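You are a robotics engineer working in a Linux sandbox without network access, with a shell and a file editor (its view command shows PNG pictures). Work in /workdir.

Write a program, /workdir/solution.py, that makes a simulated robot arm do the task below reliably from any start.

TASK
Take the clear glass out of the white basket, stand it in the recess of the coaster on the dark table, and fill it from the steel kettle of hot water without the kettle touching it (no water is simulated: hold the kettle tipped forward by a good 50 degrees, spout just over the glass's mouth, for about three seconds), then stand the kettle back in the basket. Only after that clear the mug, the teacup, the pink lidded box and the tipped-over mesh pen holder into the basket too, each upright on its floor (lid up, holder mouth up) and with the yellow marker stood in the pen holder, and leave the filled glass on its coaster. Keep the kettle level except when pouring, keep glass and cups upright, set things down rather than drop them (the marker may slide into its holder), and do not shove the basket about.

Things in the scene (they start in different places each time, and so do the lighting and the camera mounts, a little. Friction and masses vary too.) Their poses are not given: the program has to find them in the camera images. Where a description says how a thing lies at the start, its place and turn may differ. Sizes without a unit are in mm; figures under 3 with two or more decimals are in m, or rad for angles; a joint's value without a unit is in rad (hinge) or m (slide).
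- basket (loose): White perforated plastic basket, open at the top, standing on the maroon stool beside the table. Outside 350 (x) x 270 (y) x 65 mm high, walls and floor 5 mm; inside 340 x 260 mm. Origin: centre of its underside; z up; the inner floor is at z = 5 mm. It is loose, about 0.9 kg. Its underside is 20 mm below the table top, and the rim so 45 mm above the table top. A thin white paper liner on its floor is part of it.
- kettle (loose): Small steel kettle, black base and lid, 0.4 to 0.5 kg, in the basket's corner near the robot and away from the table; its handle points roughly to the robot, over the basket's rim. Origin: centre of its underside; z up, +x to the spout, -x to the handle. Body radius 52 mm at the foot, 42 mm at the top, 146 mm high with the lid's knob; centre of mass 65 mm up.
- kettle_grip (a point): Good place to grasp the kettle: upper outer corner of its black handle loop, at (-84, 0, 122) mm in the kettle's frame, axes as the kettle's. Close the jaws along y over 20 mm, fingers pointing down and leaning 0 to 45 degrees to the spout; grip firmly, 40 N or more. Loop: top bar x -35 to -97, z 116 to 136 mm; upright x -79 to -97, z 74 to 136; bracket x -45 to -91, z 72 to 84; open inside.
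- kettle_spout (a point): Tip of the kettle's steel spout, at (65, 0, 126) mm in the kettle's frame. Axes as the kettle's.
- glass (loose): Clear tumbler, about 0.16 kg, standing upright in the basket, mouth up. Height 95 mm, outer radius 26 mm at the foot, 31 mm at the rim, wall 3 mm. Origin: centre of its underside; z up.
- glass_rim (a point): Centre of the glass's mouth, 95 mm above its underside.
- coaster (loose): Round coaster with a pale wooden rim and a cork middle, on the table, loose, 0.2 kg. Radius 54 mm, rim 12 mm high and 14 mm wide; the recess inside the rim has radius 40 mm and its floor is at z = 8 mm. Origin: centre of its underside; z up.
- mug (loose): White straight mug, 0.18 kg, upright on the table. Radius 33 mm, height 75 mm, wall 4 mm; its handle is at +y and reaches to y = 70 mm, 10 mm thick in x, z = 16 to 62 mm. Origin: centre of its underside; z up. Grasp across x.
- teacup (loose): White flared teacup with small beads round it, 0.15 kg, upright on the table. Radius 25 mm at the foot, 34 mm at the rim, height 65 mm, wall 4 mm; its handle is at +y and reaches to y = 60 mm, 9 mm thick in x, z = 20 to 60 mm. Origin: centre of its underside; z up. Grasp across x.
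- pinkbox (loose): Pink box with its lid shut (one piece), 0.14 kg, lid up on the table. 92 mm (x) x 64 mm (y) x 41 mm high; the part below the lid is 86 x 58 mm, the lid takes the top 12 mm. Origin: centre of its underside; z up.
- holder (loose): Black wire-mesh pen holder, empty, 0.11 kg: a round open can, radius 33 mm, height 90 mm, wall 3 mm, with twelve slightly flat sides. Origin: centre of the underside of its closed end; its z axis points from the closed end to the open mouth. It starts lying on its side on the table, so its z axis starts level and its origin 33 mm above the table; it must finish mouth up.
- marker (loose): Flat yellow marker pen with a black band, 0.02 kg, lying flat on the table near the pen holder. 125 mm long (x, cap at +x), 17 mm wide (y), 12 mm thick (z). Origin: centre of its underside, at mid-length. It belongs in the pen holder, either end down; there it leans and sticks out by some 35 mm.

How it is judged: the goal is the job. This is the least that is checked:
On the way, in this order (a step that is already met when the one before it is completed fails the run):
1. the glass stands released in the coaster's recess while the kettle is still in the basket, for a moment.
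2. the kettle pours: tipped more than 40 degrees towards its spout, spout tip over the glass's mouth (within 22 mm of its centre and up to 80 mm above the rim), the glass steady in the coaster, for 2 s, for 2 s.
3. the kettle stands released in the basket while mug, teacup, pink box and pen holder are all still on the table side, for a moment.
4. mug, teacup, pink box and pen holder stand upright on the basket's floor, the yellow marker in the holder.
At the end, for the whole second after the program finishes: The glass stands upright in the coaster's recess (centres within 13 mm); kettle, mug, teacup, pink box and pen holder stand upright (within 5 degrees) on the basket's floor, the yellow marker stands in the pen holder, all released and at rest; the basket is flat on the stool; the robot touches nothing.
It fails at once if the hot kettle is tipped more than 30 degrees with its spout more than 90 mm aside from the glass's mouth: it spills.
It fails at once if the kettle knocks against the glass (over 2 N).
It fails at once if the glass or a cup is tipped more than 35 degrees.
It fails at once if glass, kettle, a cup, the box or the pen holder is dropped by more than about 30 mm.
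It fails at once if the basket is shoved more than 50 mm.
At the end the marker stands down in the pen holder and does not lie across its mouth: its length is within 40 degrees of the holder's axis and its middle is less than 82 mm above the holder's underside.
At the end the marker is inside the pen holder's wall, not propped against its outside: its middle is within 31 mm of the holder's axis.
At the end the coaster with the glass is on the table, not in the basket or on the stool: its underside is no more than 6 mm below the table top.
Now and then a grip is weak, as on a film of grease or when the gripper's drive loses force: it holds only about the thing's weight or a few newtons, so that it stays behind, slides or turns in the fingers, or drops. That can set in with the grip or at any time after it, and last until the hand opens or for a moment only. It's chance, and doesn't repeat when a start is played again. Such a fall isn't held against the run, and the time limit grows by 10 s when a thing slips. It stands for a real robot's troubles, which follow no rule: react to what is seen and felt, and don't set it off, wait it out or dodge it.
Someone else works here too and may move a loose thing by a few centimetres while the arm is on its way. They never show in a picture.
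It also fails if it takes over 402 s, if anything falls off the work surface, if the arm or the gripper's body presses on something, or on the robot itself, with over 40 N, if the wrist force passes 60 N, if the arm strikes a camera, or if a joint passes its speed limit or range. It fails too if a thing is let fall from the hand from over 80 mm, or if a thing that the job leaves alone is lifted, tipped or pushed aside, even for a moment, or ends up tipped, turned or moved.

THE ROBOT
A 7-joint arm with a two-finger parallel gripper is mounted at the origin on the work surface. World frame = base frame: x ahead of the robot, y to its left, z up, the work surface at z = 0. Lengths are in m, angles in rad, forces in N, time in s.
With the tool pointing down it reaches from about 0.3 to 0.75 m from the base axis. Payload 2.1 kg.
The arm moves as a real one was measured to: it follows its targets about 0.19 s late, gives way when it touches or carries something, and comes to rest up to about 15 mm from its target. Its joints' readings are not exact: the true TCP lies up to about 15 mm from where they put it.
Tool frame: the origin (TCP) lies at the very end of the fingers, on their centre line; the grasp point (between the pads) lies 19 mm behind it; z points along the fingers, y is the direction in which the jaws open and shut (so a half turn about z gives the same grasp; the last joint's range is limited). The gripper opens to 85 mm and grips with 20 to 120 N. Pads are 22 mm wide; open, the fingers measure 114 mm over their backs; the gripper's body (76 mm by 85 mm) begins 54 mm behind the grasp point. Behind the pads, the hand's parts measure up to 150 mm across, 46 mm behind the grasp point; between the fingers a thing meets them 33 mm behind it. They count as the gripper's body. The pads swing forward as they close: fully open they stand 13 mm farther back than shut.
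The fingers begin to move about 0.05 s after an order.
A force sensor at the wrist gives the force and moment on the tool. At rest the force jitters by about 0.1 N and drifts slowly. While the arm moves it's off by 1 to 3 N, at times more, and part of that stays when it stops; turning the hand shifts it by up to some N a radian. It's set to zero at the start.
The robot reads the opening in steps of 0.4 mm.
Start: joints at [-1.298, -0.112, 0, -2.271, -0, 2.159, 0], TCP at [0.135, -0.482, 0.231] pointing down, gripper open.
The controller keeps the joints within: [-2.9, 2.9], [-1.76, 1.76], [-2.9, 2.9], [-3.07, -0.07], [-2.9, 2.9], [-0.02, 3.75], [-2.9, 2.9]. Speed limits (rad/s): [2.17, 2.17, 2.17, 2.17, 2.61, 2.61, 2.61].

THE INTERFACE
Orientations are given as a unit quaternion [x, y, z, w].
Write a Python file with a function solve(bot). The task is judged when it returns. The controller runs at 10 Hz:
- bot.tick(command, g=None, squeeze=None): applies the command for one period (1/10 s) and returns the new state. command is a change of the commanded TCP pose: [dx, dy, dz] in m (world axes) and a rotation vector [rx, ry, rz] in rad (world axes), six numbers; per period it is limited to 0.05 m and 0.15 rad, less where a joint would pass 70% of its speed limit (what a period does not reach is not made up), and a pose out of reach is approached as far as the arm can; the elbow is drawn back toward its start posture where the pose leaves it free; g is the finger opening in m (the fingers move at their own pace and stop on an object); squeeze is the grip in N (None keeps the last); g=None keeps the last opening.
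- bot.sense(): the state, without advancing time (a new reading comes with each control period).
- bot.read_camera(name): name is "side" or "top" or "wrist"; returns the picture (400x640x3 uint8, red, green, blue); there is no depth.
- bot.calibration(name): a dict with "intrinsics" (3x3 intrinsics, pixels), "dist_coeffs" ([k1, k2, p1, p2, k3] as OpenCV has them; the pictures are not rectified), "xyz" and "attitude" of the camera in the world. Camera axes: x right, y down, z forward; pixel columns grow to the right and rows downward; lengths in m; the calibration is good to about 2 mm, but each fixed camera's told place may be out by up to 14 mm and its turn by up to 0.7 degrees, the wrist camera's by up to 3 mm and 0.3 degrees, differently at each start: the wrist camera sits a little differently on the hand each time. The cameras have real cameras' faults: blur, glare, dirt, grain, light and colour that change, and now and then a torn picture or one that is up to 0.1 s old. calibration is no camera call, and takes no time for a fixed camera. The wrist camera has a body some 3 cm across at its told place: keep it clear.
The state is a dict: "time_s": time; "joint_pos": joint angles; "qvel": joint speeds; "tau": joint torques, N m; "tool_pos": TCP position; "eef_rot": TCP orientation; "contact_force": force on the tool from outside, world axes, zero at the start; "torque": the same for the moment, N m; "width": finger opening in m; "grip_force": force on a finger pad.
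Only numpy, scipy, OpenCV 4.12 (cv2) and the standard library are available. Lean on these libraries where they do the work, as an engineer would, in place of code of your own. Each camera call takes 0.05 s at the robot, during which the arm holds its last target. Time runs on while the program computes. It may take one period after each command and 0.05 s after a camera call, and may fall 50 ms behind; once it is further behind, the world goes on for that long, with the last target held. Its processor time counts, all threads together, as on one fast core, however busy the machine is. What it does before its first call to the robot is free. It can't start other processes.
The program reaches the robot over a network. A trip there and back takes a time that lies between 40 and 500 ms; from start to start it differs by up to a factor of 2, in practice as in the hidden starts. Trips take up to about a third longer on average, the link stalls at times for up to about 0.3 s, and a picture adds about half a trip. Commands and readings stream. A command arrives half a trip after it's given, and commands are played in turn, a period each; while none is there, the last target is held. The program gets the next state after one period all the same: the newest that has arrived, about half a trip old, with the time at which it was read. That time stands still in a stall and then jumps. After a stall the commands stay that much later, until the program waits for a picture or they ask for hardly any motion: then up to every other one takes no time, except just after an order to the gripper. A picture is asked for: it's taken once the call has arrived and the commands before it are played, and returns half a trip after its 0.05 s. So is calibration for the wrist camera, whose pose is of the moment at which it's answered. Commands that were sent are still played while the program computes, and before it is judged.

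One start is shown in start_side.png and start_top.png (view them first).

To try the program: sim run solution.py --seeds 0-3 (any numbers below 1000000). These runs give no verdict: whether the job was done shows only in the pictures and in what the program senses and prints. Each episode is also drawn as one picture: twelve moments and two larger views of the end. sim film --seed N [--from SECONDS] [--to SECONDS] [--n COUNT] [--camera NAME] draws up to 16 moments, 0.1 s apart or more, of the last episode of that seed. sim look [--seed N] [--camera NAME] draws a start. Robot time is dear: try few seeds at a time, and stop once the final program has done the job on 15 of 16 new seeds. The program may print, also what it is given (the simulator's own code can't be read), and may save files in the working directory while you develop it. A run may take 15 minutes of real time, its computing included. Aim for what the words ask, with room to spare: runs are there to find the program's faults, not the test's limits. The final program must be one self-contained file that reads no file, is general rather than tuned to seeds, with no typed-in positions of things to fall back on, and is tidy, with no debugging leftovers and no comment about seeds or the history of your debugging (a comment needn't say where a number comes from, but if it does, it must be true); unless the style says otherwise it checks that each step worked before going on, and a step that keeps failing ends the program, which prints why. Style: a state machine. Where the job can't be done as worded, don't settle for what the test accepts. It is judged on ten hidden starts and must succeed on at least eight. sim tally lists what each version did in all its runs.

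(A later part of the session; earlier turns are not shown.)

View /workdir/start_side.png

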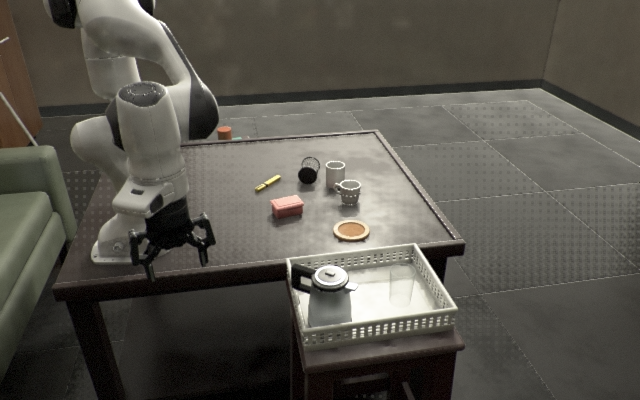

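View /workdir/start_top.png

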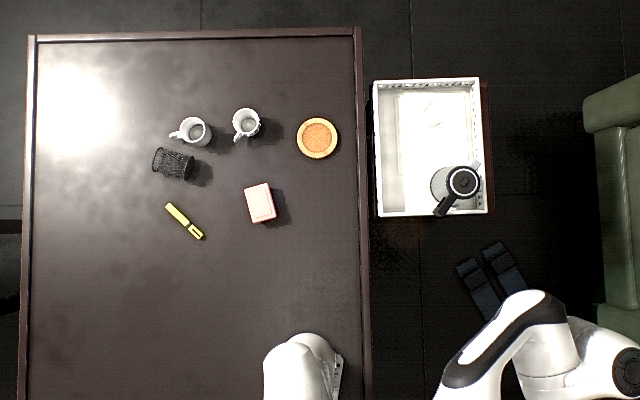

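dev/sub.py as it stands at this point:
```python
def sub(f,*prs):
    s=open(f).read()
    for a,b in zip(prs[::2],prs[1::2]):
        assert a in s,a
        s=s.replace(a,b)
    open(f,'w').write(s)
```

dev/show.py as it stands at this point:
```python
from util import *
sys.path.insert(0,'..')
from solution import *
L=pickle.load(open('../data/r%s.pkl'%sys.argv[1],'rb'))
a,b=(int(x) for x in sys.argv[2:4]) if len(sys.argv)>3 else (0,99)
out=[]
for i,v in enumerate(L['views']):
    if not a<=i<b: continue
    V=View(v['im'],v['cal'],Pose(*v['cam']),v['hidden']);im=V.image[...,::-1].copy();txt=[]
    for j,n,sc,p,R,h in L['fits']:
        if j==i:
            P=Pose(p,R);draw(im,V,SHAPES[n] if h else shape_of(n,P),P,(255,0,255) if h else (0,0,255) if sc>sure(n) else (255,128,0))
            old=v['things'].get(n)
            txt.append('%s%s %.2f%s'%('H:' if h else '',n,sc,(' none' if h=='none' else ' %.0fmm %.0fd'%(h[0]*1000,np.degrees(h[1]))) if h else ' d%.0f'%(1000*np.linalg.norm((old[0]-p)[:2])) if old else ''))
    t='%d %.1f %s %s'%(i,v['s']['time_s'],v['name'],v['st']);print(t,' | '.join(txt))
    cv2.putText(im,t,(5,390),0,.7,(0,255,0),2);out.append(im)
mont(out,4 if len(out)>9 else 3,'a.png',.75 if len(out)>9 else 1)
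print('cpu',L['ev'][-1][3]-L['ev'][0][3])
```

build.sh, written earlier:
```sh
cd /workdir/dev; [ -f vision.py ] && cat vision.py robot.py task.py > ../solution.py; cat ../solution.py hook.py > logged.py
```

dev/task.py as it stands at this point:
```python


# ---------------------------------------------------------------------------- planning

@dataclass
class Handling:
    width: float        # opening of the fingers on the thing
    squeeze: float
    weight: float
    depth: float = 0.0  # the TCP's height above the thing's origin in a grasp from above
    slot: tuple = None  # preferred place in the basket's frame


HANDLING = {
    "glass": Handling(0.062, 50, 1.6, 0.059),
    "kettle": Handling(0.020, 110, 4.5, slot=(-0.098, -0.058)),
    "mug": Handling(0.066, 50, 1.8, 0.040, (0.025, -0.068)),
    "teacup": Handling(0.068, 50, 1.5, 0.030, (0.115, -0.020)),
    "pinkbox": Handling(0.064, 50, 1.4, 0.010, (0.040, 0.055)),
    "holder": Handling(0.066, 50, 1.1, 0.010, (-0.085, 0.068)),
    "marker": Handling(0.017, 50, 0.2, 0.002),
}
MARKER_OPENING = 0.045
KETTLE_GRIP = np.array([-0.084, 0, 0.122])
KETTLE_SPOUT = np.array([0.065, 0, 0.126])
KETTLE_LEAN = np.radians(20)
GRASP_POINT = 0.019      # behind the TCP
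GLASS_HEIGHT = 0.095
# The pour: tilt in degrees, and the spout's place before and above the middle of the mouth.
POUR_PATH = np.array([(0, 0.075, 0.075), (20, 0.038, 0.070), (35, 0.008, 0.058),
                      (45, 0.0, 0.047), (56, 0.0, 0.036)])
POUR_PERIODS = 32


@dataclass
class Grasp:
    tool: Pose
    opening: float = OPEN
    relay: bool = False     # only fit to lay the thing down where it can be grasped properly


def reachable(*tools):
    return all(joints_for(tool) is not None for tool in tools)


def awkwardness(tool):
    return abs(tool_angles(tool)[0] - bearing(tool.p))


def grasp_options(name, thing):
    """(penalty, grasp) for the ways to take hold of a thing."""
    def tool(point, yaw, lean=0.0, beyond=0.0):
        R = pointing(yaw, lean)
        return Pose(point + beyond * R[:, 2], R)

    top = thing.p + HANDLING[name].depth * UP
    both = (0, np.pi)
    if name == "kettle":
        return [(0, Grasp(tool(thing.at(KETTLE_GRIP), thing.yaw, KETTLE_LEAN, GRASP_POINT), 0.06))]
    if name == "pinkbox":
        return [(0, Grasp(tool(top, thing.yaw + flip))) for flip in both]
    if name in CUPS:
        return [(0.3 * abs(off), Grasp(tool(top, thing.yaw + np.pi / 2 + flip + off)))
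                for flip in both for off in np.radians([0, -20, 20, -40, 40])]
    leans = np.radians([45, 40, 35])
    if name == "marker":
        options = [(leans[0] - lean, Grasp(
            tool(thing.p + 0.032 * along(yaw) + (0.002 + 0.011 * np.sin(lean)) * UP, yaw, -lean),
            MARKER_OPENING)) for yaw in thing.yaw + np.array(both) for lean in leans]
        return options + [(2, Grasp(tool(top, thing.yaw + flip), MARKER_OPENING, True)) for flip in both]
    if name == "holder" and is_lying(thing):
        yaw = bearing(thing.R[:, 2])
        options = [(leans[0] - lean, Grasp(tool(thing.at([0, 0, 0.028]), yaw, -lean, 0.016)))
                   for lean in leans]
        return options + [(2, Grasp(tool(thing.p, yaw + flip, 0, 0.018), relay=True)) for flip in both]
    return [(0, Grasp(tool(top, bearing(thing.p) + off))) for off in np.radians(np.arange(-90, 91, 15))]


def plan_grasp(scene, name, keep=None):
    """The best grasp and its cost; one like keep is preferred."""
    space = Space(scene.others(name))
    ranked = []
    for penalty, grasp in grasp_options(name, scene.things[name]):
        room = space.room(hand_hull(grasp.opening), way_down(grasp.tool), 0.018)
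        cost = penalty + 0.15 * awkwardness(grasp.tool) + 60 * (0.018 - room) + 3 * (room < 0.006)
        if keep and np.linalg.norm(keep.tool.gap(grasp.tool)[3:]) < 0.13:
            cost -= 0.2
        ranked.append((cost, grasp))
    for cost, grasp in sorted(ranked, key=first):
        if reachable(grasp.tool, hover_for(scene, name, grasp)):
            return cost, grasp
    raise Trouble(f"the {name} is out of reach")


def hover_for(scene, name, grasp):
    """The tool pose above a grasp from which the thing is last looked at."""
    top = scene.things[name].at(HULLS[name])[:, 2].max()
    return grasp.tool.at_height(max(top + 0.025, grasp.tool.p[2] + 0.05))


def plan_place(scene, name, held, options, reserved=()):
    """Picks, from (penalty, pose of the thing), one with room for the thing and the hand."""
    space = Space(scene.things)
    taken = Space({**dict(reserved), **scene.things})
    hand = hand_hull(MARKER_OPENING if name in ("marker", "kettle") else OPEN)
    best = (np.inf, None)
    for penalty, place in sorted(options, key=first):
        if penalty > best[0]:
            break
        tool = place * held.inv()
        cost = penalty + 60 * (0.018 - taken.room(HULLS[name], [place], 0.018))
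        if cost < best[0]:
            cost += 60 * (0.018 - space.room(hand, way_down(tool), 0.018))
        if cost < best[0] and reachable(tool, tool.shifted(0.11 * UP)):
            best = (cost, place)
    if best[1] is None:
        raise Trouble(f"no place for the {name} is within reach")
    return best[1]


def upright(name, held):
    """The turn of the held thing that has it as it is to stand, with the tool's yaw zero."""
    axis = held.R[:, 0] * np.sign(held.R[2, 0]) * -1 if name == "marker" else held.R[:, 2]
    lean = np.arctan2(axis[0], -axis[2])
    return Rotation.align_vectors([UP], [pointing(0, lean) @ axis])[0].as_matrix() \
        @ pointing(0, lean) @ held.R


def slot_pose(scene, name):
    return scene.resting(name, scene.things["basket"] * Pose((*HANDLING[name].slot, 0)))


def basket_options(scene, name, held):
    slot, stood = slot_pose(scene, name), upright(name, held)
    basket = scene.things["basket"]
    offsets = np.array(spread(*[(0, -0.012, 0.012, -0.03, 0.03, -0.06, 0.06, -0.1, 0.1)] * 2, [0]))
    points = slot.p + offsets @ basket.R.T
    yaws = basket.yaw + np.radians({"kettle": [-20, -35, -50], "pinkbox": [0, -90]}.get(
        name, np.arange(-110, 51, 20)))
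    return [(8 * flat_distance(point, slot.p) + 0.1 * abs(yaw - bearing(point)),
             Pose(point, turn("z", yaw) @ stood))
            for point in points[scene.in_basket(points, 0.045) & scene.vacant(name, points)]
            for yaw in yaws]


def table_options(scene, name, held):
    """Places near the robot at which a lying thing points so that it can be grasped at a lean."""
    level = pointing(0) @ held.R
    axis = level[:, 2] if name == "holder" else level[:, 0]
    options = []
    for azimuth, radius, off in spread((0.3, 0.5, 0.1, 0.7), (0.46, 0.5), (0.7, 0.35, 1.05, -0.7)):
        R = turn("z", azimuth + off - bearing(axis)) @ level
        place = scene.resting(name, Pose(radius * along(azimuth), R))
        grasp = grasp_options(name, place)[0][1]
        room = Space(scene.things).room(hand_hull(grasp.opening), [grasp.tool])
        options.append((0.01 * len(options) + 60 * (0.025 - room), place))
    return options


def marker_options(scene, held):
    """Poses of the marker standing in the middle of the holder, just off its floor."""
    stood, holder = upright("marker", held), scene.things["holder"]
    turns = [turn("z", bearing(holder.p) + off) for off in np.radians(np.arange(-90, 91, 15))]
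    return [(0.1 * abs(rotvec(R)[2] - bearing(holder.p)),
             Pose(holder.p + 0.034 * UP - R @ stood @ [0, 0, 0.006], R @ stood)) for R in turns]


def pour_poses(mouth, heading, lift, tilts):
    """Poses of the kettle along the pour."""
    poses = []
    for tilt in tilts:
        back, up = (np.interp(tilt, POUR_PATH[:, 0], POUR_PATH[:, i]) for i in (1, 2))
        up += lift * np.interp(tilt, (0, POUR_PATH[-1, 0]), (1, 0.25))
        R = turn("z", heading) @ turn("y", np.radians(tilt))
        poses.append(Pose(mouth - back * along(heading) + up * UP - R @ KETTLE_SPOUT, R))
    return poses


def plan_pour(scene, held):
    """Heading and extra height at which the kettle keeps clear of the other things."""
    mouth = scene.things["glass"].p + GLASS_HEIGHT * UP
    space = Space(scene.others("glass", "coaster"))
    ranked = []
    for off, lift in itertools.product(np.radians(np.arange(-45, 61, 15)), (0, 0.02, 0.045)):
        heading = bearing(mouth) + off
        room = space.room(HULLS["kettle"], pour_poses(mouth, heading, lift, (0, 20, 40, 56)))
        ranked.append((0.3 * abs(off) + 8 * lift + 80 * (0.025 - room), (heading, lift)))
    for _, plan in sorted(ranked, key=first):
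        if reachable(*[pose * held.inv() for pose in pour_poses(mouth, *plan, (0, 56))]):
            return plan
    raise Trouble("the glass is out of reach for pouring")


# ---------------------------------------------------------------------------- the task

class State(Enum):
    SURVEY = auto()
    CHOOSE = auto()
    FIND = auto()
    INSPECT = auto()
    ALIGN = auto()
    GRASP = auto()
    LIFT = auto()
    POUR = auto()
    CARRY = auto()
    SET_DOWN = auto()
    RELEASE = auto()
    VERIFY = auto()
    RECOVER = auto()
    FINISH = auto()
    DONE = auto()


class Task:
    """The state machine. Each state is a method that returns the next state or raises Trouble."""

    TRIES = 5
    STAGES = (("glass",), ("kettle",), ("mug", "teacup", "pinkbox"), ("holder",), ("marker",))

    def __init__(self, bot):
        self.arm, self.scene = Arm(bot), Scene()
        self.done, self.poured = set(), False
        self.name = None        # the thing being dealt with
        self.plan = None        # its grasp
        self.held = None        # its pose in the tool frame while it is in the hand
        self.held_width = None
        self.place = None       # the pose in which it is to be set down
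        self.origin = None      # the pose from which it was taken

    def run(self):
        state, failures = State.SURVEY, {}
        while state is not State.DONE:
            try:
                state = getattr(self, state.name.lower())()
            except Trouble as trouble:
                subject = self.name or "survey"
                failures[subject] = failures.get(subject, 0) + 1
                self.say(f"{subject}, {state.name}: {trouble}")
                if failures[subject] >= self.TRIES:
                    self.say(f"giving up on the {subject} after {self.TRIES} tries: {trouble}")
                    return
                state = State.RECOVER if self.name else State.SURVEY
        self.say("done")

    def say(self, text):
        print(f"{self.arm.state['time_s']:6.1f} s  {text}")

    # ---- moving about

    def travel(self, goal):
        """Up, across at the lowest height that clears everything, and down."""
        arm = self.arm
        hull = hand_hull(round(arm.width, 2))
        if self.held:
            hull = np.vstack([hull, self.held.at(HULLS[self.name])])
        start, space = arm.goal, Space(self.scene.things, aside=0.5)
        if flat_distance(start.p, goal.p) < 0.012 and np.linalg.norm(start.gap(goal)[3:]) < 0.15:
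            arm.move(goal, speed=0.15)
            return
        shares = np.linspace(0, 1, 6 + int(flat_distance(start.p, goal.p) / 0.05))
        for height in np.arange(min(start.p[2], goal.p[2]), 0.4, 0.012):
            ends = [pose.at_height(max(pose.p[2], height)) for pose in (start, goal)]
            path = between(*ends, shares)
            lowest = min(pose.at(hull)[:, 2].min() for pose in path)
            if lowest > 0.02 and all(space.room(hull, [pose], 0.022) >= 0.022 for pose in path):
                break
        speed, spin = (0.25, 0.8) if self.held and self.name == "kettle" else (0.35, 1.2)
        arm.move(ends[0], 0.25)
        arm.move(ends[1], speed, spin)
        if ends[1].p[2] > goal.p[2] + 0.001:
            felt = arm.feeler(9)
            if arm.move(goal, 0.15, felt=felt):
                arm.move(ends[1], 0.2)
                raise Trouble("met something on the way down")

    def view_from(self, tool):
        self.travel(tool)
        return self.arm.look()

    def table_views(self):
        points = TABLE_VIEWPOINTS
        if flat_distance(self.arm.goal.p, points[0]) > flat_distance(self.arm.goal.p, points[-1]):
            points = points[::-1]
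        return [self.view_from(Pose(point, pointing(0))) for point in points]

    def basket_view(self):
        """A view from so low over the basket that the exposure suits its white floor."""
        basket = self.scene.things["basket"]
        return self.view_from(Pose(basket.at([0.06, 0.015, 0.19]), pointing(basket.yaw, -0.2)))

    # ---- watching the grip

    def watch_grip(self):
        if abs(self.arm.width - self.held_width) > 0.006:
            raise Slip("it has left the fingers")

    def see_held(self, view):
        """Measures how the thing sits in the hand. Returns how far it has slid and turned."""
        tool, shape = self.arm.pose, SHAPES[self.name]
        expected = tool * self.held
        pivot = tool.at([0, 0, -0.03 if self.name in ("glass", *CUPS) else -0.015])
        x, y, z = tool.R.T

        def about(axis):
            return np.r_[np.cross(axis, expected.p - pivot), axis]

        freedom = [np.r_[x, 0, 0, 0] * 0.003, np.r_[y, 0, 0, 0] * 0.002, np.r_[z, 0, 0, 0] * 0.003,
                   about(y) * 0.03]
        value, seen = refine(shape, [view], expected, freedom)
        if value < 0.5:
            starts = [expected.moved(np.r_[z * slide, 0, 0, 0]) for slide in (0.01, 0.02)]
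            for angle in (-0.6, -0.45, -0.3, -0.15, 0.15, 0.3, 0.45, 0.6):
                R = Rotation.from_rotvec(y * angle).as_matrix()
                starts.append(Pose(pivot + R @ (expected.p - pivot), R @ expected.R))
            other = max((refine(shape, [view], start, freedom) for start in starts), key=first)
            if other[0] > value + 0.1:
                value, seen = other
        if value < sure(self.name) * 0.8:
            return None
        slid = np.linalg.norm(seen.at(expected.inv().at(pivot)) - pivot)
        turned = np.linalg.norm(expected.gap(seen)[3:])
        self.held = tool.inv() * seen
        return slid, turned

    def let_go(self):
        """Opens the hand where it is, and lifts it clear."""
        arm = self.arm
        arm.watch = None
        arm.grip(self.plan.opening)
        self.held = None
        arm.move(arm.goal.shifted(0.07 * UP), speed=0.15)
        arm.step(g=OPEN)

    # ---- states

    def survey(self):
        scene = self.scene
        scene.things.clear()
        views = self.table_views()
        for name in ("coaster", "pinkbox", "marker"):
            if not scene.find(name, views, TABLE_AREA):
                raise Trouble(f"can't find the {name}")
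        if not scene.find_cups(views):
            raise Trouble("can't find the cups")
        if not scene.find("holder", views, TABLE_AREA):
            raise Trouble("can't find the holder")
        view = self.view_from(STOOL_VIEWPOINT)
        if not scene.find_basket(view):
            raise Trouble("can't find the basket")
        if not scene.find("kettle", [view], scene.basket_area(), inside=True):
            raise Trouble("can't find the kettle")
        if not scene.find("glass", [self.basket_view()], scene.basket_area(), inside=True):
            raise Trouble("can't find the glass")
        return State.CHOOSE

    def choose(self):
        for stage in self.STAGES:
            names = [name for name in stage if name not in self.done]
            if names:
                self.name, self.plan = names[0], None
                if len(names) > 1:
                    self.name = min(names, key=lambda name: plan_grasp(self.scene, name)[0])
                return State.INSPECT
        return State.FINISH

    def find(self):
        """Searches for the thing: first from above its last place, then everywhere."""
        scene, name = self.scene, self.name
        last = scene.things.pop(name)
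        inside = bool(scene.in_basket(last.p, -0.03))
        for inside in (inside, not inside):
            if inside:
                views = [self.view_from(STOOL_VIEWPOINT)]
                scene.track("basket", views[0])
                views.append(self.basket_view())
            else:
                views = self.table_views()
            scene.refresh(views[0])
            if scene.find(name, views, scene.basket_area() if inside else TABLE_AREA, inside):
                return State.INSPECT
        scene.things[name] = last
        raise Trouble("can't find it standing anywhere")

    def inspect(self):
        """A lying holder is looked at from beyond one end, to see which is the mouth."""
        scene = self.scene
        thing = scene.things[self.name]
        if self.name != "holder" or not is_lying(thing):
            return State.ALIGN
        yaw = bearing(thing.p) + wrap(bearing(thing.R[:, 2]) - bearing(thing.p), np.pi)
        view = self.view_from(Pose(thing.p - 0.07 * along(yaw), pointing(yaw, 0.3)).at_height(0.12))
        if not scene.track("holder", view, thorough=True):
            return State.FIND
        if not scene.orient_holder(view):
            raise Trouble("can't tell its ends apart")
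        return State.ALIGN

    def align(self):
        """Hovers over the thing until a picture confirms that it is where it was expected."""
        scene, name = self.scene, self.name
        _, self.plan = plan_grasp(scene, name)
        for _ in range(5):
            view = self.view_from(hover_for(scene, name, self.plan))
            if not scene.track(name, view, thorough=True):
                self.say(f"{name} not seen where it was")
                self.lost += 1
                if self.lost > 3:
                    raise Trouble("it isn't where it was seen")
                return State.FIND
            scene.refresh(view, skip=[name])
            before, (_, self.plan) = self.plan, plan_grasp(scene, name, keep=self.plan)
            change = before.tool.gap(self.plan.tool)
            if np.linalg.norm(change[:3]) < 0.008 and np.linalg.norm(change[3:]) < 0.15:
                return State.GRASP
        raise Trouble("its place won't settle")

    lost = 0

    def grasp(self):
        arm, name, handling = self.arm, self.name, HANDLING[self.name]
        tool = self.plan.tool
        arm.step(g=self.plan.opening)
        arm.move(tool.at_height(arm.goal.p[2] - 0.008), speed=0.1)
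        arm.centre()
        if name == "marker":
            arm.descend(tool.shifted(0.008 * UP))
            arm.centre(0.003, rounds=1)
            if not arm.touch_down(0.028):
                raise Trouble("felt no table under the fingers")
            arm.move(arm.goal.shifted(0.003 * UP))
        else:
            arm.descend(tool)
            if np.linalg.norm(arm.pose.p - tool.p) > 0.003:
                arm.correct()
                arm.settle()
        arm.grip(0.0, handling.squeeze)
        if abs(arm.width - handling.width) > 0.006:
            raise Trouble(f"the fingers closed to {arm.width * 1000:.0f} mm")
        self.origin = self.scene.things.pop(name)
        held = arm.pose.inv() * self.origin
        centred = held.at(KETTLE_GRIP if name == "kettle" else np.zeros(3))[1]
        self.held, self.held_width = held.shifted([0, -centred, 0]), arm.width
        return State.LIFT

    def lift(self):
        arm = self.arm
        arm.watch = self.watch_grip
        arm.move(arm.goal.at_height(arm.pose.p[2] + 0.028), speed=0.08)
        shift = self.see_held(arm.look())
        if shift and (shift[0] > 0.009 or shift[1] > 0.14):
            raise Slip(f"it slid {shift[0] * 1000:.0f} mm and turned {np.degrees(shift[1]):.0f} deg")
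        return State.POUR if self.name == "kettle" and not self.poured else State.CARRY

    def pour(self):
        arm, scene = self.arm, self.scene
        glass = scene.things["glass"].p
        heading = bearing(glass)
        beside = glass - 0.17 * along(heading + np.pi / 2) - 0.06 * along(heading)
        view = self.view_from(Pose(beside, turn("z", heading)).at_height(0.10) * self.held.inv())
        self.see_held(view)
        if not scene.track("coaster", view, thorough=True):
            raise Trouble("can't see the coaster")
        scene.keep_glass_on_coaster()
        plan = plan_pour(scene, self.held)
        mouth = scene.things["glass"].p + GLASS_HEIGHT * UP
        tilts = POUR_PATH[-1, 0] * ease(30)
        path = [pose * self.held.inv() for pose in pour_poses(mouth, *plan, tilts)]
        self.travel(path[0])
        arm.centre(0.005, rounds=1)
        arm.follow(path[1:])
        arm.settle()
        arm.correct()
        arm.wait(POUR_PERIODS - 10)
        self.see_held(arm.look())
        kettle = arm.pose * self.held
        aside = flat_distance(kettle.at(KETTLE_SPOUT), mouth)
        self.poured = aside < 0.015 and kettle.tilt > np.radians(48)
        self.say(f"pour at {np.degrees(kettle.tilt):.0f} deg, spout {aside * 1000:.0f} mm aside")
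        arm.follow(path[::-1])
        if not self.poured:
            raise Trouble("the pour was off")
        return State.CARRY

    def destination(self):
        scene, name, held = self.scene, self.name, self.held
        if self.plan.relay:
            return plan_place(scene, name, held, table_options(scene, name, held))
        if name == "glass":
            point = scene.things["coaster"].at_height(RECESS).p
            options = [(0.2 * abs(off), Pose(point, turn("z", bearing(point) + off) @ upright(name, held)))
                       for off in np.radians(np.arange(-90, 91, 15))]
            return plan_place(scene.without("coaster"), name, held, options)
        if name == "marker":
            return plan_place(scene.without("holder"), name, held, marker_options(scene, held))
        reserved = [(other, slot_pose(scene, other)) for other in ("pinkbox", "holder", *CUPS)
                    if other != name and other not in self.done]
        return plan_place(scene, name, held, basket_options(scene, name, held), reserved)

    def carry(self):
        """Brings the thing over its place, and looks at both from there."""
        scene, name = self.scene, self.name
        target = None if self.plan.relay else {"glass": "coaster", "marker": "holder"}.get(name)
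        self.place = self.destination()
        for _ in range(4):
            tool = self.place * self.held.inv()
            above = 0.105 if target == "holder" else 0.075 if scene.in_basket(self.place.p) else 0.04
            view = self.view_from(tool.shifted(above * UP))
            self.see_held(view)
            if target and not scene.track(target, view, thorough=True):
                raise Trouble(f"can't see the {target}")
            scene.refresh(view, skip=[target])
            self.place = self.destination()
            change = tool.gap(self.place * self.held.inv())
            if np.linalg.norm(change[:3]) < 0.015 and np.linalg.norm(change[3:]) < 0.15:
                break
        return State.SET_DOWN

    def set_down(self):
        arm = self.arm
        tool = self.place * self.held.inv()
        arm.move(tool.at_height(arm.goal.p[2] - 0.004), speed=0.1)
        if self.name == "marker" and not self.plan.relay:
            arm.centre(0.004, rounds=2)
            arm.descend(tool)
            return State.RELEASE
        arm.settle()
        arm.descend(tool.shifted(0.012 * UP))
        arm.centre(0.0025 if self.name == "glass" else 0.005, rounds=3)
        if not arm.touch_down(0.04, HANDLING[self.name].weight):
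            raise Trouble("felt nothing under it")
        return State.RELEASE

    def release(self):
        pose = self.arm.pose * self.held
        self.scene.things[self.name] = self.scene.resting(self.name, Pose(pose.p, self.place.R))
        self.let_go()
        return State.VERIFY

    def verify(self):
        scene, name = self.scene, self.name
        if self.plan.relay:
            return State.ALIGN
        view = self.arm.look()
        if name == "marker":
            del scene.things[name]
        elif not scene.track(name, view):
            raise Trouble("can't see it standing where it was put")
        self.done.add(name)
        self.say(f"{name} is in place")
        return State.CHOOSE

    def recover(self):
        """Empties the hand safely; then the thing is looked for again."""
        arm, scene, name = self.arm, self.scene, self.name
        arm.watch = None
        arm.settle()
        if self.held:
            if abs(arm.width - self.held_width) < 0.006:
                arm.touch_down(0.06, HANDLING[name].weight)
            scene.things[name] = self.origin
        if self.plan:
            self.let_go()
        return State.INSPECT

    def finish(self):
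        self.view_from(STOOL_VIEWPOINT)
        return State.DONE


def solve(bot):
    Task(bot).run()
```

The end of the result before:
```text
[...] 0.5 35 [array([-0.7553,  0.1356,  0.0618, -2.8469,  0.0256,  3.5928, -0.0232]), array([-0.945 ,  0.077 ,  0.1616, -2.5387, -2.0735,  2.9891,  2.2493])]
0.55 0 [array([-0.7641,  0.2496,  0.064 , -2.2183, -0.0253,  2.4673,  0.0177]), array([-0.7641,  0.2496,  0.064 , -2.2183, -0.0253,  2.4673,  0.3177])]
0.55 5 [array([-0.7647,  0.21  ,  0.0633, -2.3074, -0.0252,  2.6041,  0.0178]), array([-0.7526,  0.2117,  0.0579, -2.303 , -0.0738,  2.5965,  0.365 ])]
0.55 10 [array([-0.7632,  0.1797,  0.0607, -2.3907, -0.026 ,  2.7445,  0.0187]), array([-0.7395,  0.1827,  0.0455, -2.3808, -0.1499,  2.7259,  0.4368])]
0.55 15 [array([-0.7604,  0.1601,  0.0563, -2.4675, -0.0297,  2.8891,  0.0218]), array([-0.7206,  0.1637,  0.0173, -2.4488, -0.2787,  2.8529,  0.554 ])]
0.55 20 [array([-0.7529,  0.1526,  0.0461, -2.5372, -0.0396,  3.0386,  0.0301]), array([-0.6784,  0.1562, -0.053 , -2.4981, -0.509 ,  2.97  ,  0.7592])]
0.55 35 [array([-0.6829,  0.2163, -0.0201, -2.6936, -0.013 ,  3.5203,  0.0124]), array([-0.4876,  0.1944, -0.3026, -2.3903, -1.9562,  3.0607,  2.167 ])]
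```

```bash
cd /workdir/dev; python3 - <<'E'
from sub import sub
sub('task.py','np.radians(20)\n','np.radians(9)\n','glass - 0.17 * along(heading + np.pi / 2) - 0.06 * along(heading)','glass - 0.14 * along(heading + np.pi / 2) + 0.04 * along(heading)',
'return grasp.tool.at_height(max(top + 0.025, grasp.tool.p[2] + 0.05))','return grasp.tool.at_height(max(top + (0.05 if name == "kettle" else 0.025), grasp.tool.p[2] + 0.05))')
E
sh build.sh; OMP_NUM_THREADS=1 python3 mock.py 0 8 | grep -v -E "(grasp|release) [a-z]* False|in place"; cd ..; time sim run dev/logged.py --seeds 1
```

```text
../data/sc_e316338.pkl
  59.0 s  pour at 56 deg, spout 0 mm aside
 217.0 s  done
7.027882543
../data/sc_e343739.pkl
../data/sc_f319035.pkl
  60.1 s  pour at 56 deg, spout 0 mm aside
    grasp holder True [551. 372.  15.] [54. -0. -0.] room 50 
    release holder True [439. 136.  15.] [57. -0. -0.] room 50 (array([-160.,  475.,   53.]), '50')
 234.4 s  done
6.388362847999999
../data/sc_f323091.pkl
  59.0 s  pour at 56 deg, spout 0 mm aside
 215.1 s  done
6.054804699999998
../data/sc_f330445.pkl
  58.8 s  pour at 56 deg, spout 0 mm aside
 215.9 s  done
7.123098821999999
../data/sc_f334781.pkl
  59.0 s  pour at 56 deg, spout 0 mm aside
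    grasp holder True [516. 368.  15.] [57. -0. -0.] room 50 
    release holder True [439. 136.  15.] [57. -0. -0.] room 50 (array([-152.,  467.,   53.]), '50')
 231.8 s  done
6.6345153329999995
../data/sc_f335923.pkl
  59.2 s  pour at 56 deg, spout 0 mm aside
    LIMIT 169.1 [ 0.5577  1.0455 -0.0447 -0.6297 -0.0676  0.9882 -0.1352]
    LIMIT 169.2 [ 0.5568  1.0828 -0.0484 -0.5336 -0.0662  0.9296 -0.1397]
    LIMIT 169.3 [ 0.5578  1.1169 -0.0588 -0.4618 -0.0585  0.892  -0.1435]
    LIMIT 169.4 [ 0.5596  1.1088 -0.0654 -0.4769 -0.0526  0.8989 -0.1433]
    LIMIT 169.5 [ 0.5604  1.0949 -0.0663 -0.5021 -0.0517  0.9106 -0.1425]
    LIMIT 169.6 [ 0.5608  1.076  -0.066  -0.5363 -0.0516  0.9266 -0.141 ]
    LIMIT 169.7 [ 0.561   1.0586 -0.0657 -0.5675 -0.0514  0.9416 -0.1395]
    LIMIT 169.8 [ 0.5608  1.0418 -0.0653 -0.5976 -0.051   0.9562 -0.1377]
    LIMIT 169.9 [ 0.5603  1.0252 -0.0649 -0.627  -0.0505  0.9707 -0.1356]
    LIMIT 170.0 [ 0.5595  1.0088 -0.0645 -0.6558 -0.0498  0.9852 -0.1333]
    LIMIT 170.1 [ 0.5584  0.9926 -0.0641 -0.6843 -0.049   0.9997 -0.1309]
    FAST 171.1 0.7661516837545945 [-0.2197 -1.04   -0.0886 -1.6625  0.1896  1.0554  0.2726]
    FAST 171.2 0.7049835578587362 [-0.2237 -0.9844 -0.1267 -1.5298  0.1854  1.0371  0.2783]
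    FAST 171.3 0.6825283778847601 [-0.2252 -0.9781 -0.1662 -1.4811  0.1732  1.0652  0.3052]
 217.3 s  done
5.686257566000002
../data/sc_f346880.pkl
  59.4 s  pour at 56 deg, spout 0 mm aside
    LIMIT 169.9 [ 0.7788  1.0488 -0.1582 -0.6719 -0.1943  0.9933 -0.4461]
    LIMIT 170.0 [ 0.7788  1.052  -0.1609 -0.6575 -0.1936  0.9823 -0.4492]
    LIMIT 170.1 [ 0.7792  1.0495 -0.1623 -0.6619 -0.192   0.9844 -0.4484]
    LIMIT 170.2 [ 0.7794  1.043  -0.1632 -0.6732 -0.1901  0.9898 -0.4463]
    LIMIT 170.3 [ 0.7792  1.0329 -0.1637 -0.6907 -0.1876  0.9983 -0.4428]
 218.3 s  done
5.493387527000003
seed 1: ran (236.85 s, 5.43 s of it while the program computed)
  peaks (forces smoothed over 0.04 s; joint_speed as a share of its limit): {'wrist_N': 8.8, 'joint_speed': 0.55}
  printed:
    log 316338
      37.5 s  glass is in place
      63.9 s  pour at 57 deg, spout 5 mm aside
      83.4 s  kettle is in place
     110.0 s  teacup is in place
     134.8 s  pinkbox is in place
     160.5 s  mug is in place
     196.8 s  holder is in place
     230.3 s  marker is in place
     235.3 s  done
seed 1 drawn, picture: /workdir/pics/film_10_1.png
1 run

real	9m12.432s
user	0m0.038s
sys	0m0.016s
```

View /workdir/pics/film_10_1.png

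```bash
cd /workdir/dev; python3 show.py 316338 20 99; mv a.png b.png; python3 show.py 316338 0 20
```

View /workdir/dev/a.png

View /workdir/dev/b.png

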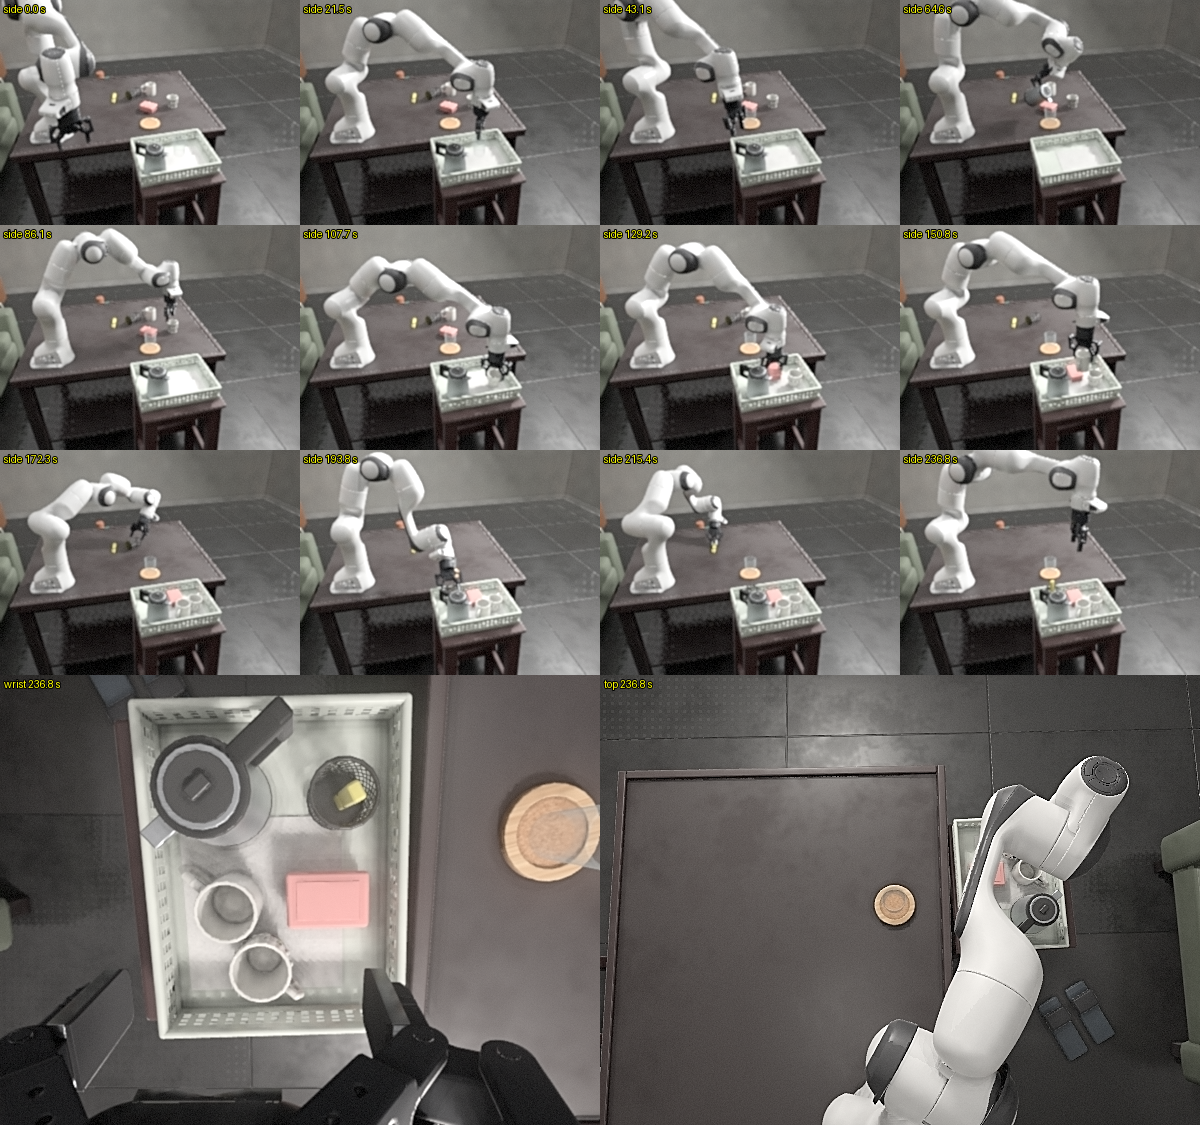

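```text
20 114.7 pinkbox ALIGN pinkbox 0.79 d5
21 120.5 pinkbox LIFT H:pinkbox 0.59 2mm 0d
22 125.2 pinkbox CARRY H:pinkbox 0.48 0mm 0d
23 134.8 pinkbox VERIFY pinkbox 0.73 d1
24 139.9 mug ALIGN mug 0.79 d2
25 146.1 mug LIFT H:mug 0.46 3mm 0d
26 152.0 mug CARRY H:mug 0.46 1mm 0d
27 160.5 mug VERIFY mug 0.74 d2
28 166.0 holder INSPECT holder 0.75 d3
29 169.2 holder ALIGN holder 0.70 d4
30 176.1 holder LIFT H:holder 0.64 1mm 2d
31 184.5 holder CARRY H:holder 0.72 2mm 0d | basket 0.37 d6 | kettle 0.10 d4 | mug 0.50 d7
32 187.8 holder CARRY H:holder 0.75 0mm 0d | basket 0.41 d3 | kettle 0.21 d72 | pinkbox 0.72 d6 | mug 0.53 d4
33 196.8 holder VERIFY holder 0.55 d1
34 204.2 marker ALIGN marker 0.82 d48
35 205.8 marker ALIGN marker 0.77 d51
36 207.2 marker ALIGN marker 0.73 d2
37 217.0 marker LIFT H:marker 0.63 2mm 0d
38 222.8 marker CARRY H:marker 0.55 3mm 1d | holder 0.54 d3 | basket 0.60 d4 | kettle 0.36 d6 | teacup 0.73 d8 | pinkbox 0.75 d2 | mug 0.64 d2
39 230.3 marker VERIFY 
40 235.3 marker FINISH 
cpu 22.650982331999998
0 4.8 None SURVEY 
1 7.3 None SURVEY 
2 9.3 None SURVEY coaster 0.89 | pinkbox 0.87 | marker 0.56 | mug 0.69 | teacup 0.71 | holder 0.61
3 15.0 None SURVEY basket 0.76 | kettle 0.73
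4 17.0 None SURVEY glass 0.87
5 18.7 glass ALIGN glass 0.72 d3
6 25.6 glass LIFT H:glass 0.74 4mm 1d
7 28.9 glass CARRY H:glass 0.56 0mm 0d | coaster 0.91 d1 | pinkbox 0.80 d3
8 37.5 glass VERIFY glass 0.69 d1
9 40.7 kettle ALIGN kettle 0.67 d3 | basket 0.66 d3
10 48.2 kettle LIFT H:kettle 0.13 none
11 51.2 kettle POUR H:kettle 0.13 none | coaster 0.93 d1
12 63.9 kettle POUR H:kettle 0.09 none
13 73.0 kettle CARRY H:kettle 0.15 none | basket 0.66 d4
14 83.4 kettle VERIFY kettle 0.65 d1
15 87.0 teacup ALIGN teacup 0.64 d2
16 90.4 teacup ALIGN teacup 0.70 d3
17 96.6 teacup LIFT H:teacup 0.43 3mm 3d
18 101.0 teacup CARRY H:teacup 0.45 1mm 1d
19 110.0 teacup VERIFY teacup 0.69 d3
cpu 22.650982331999998
```

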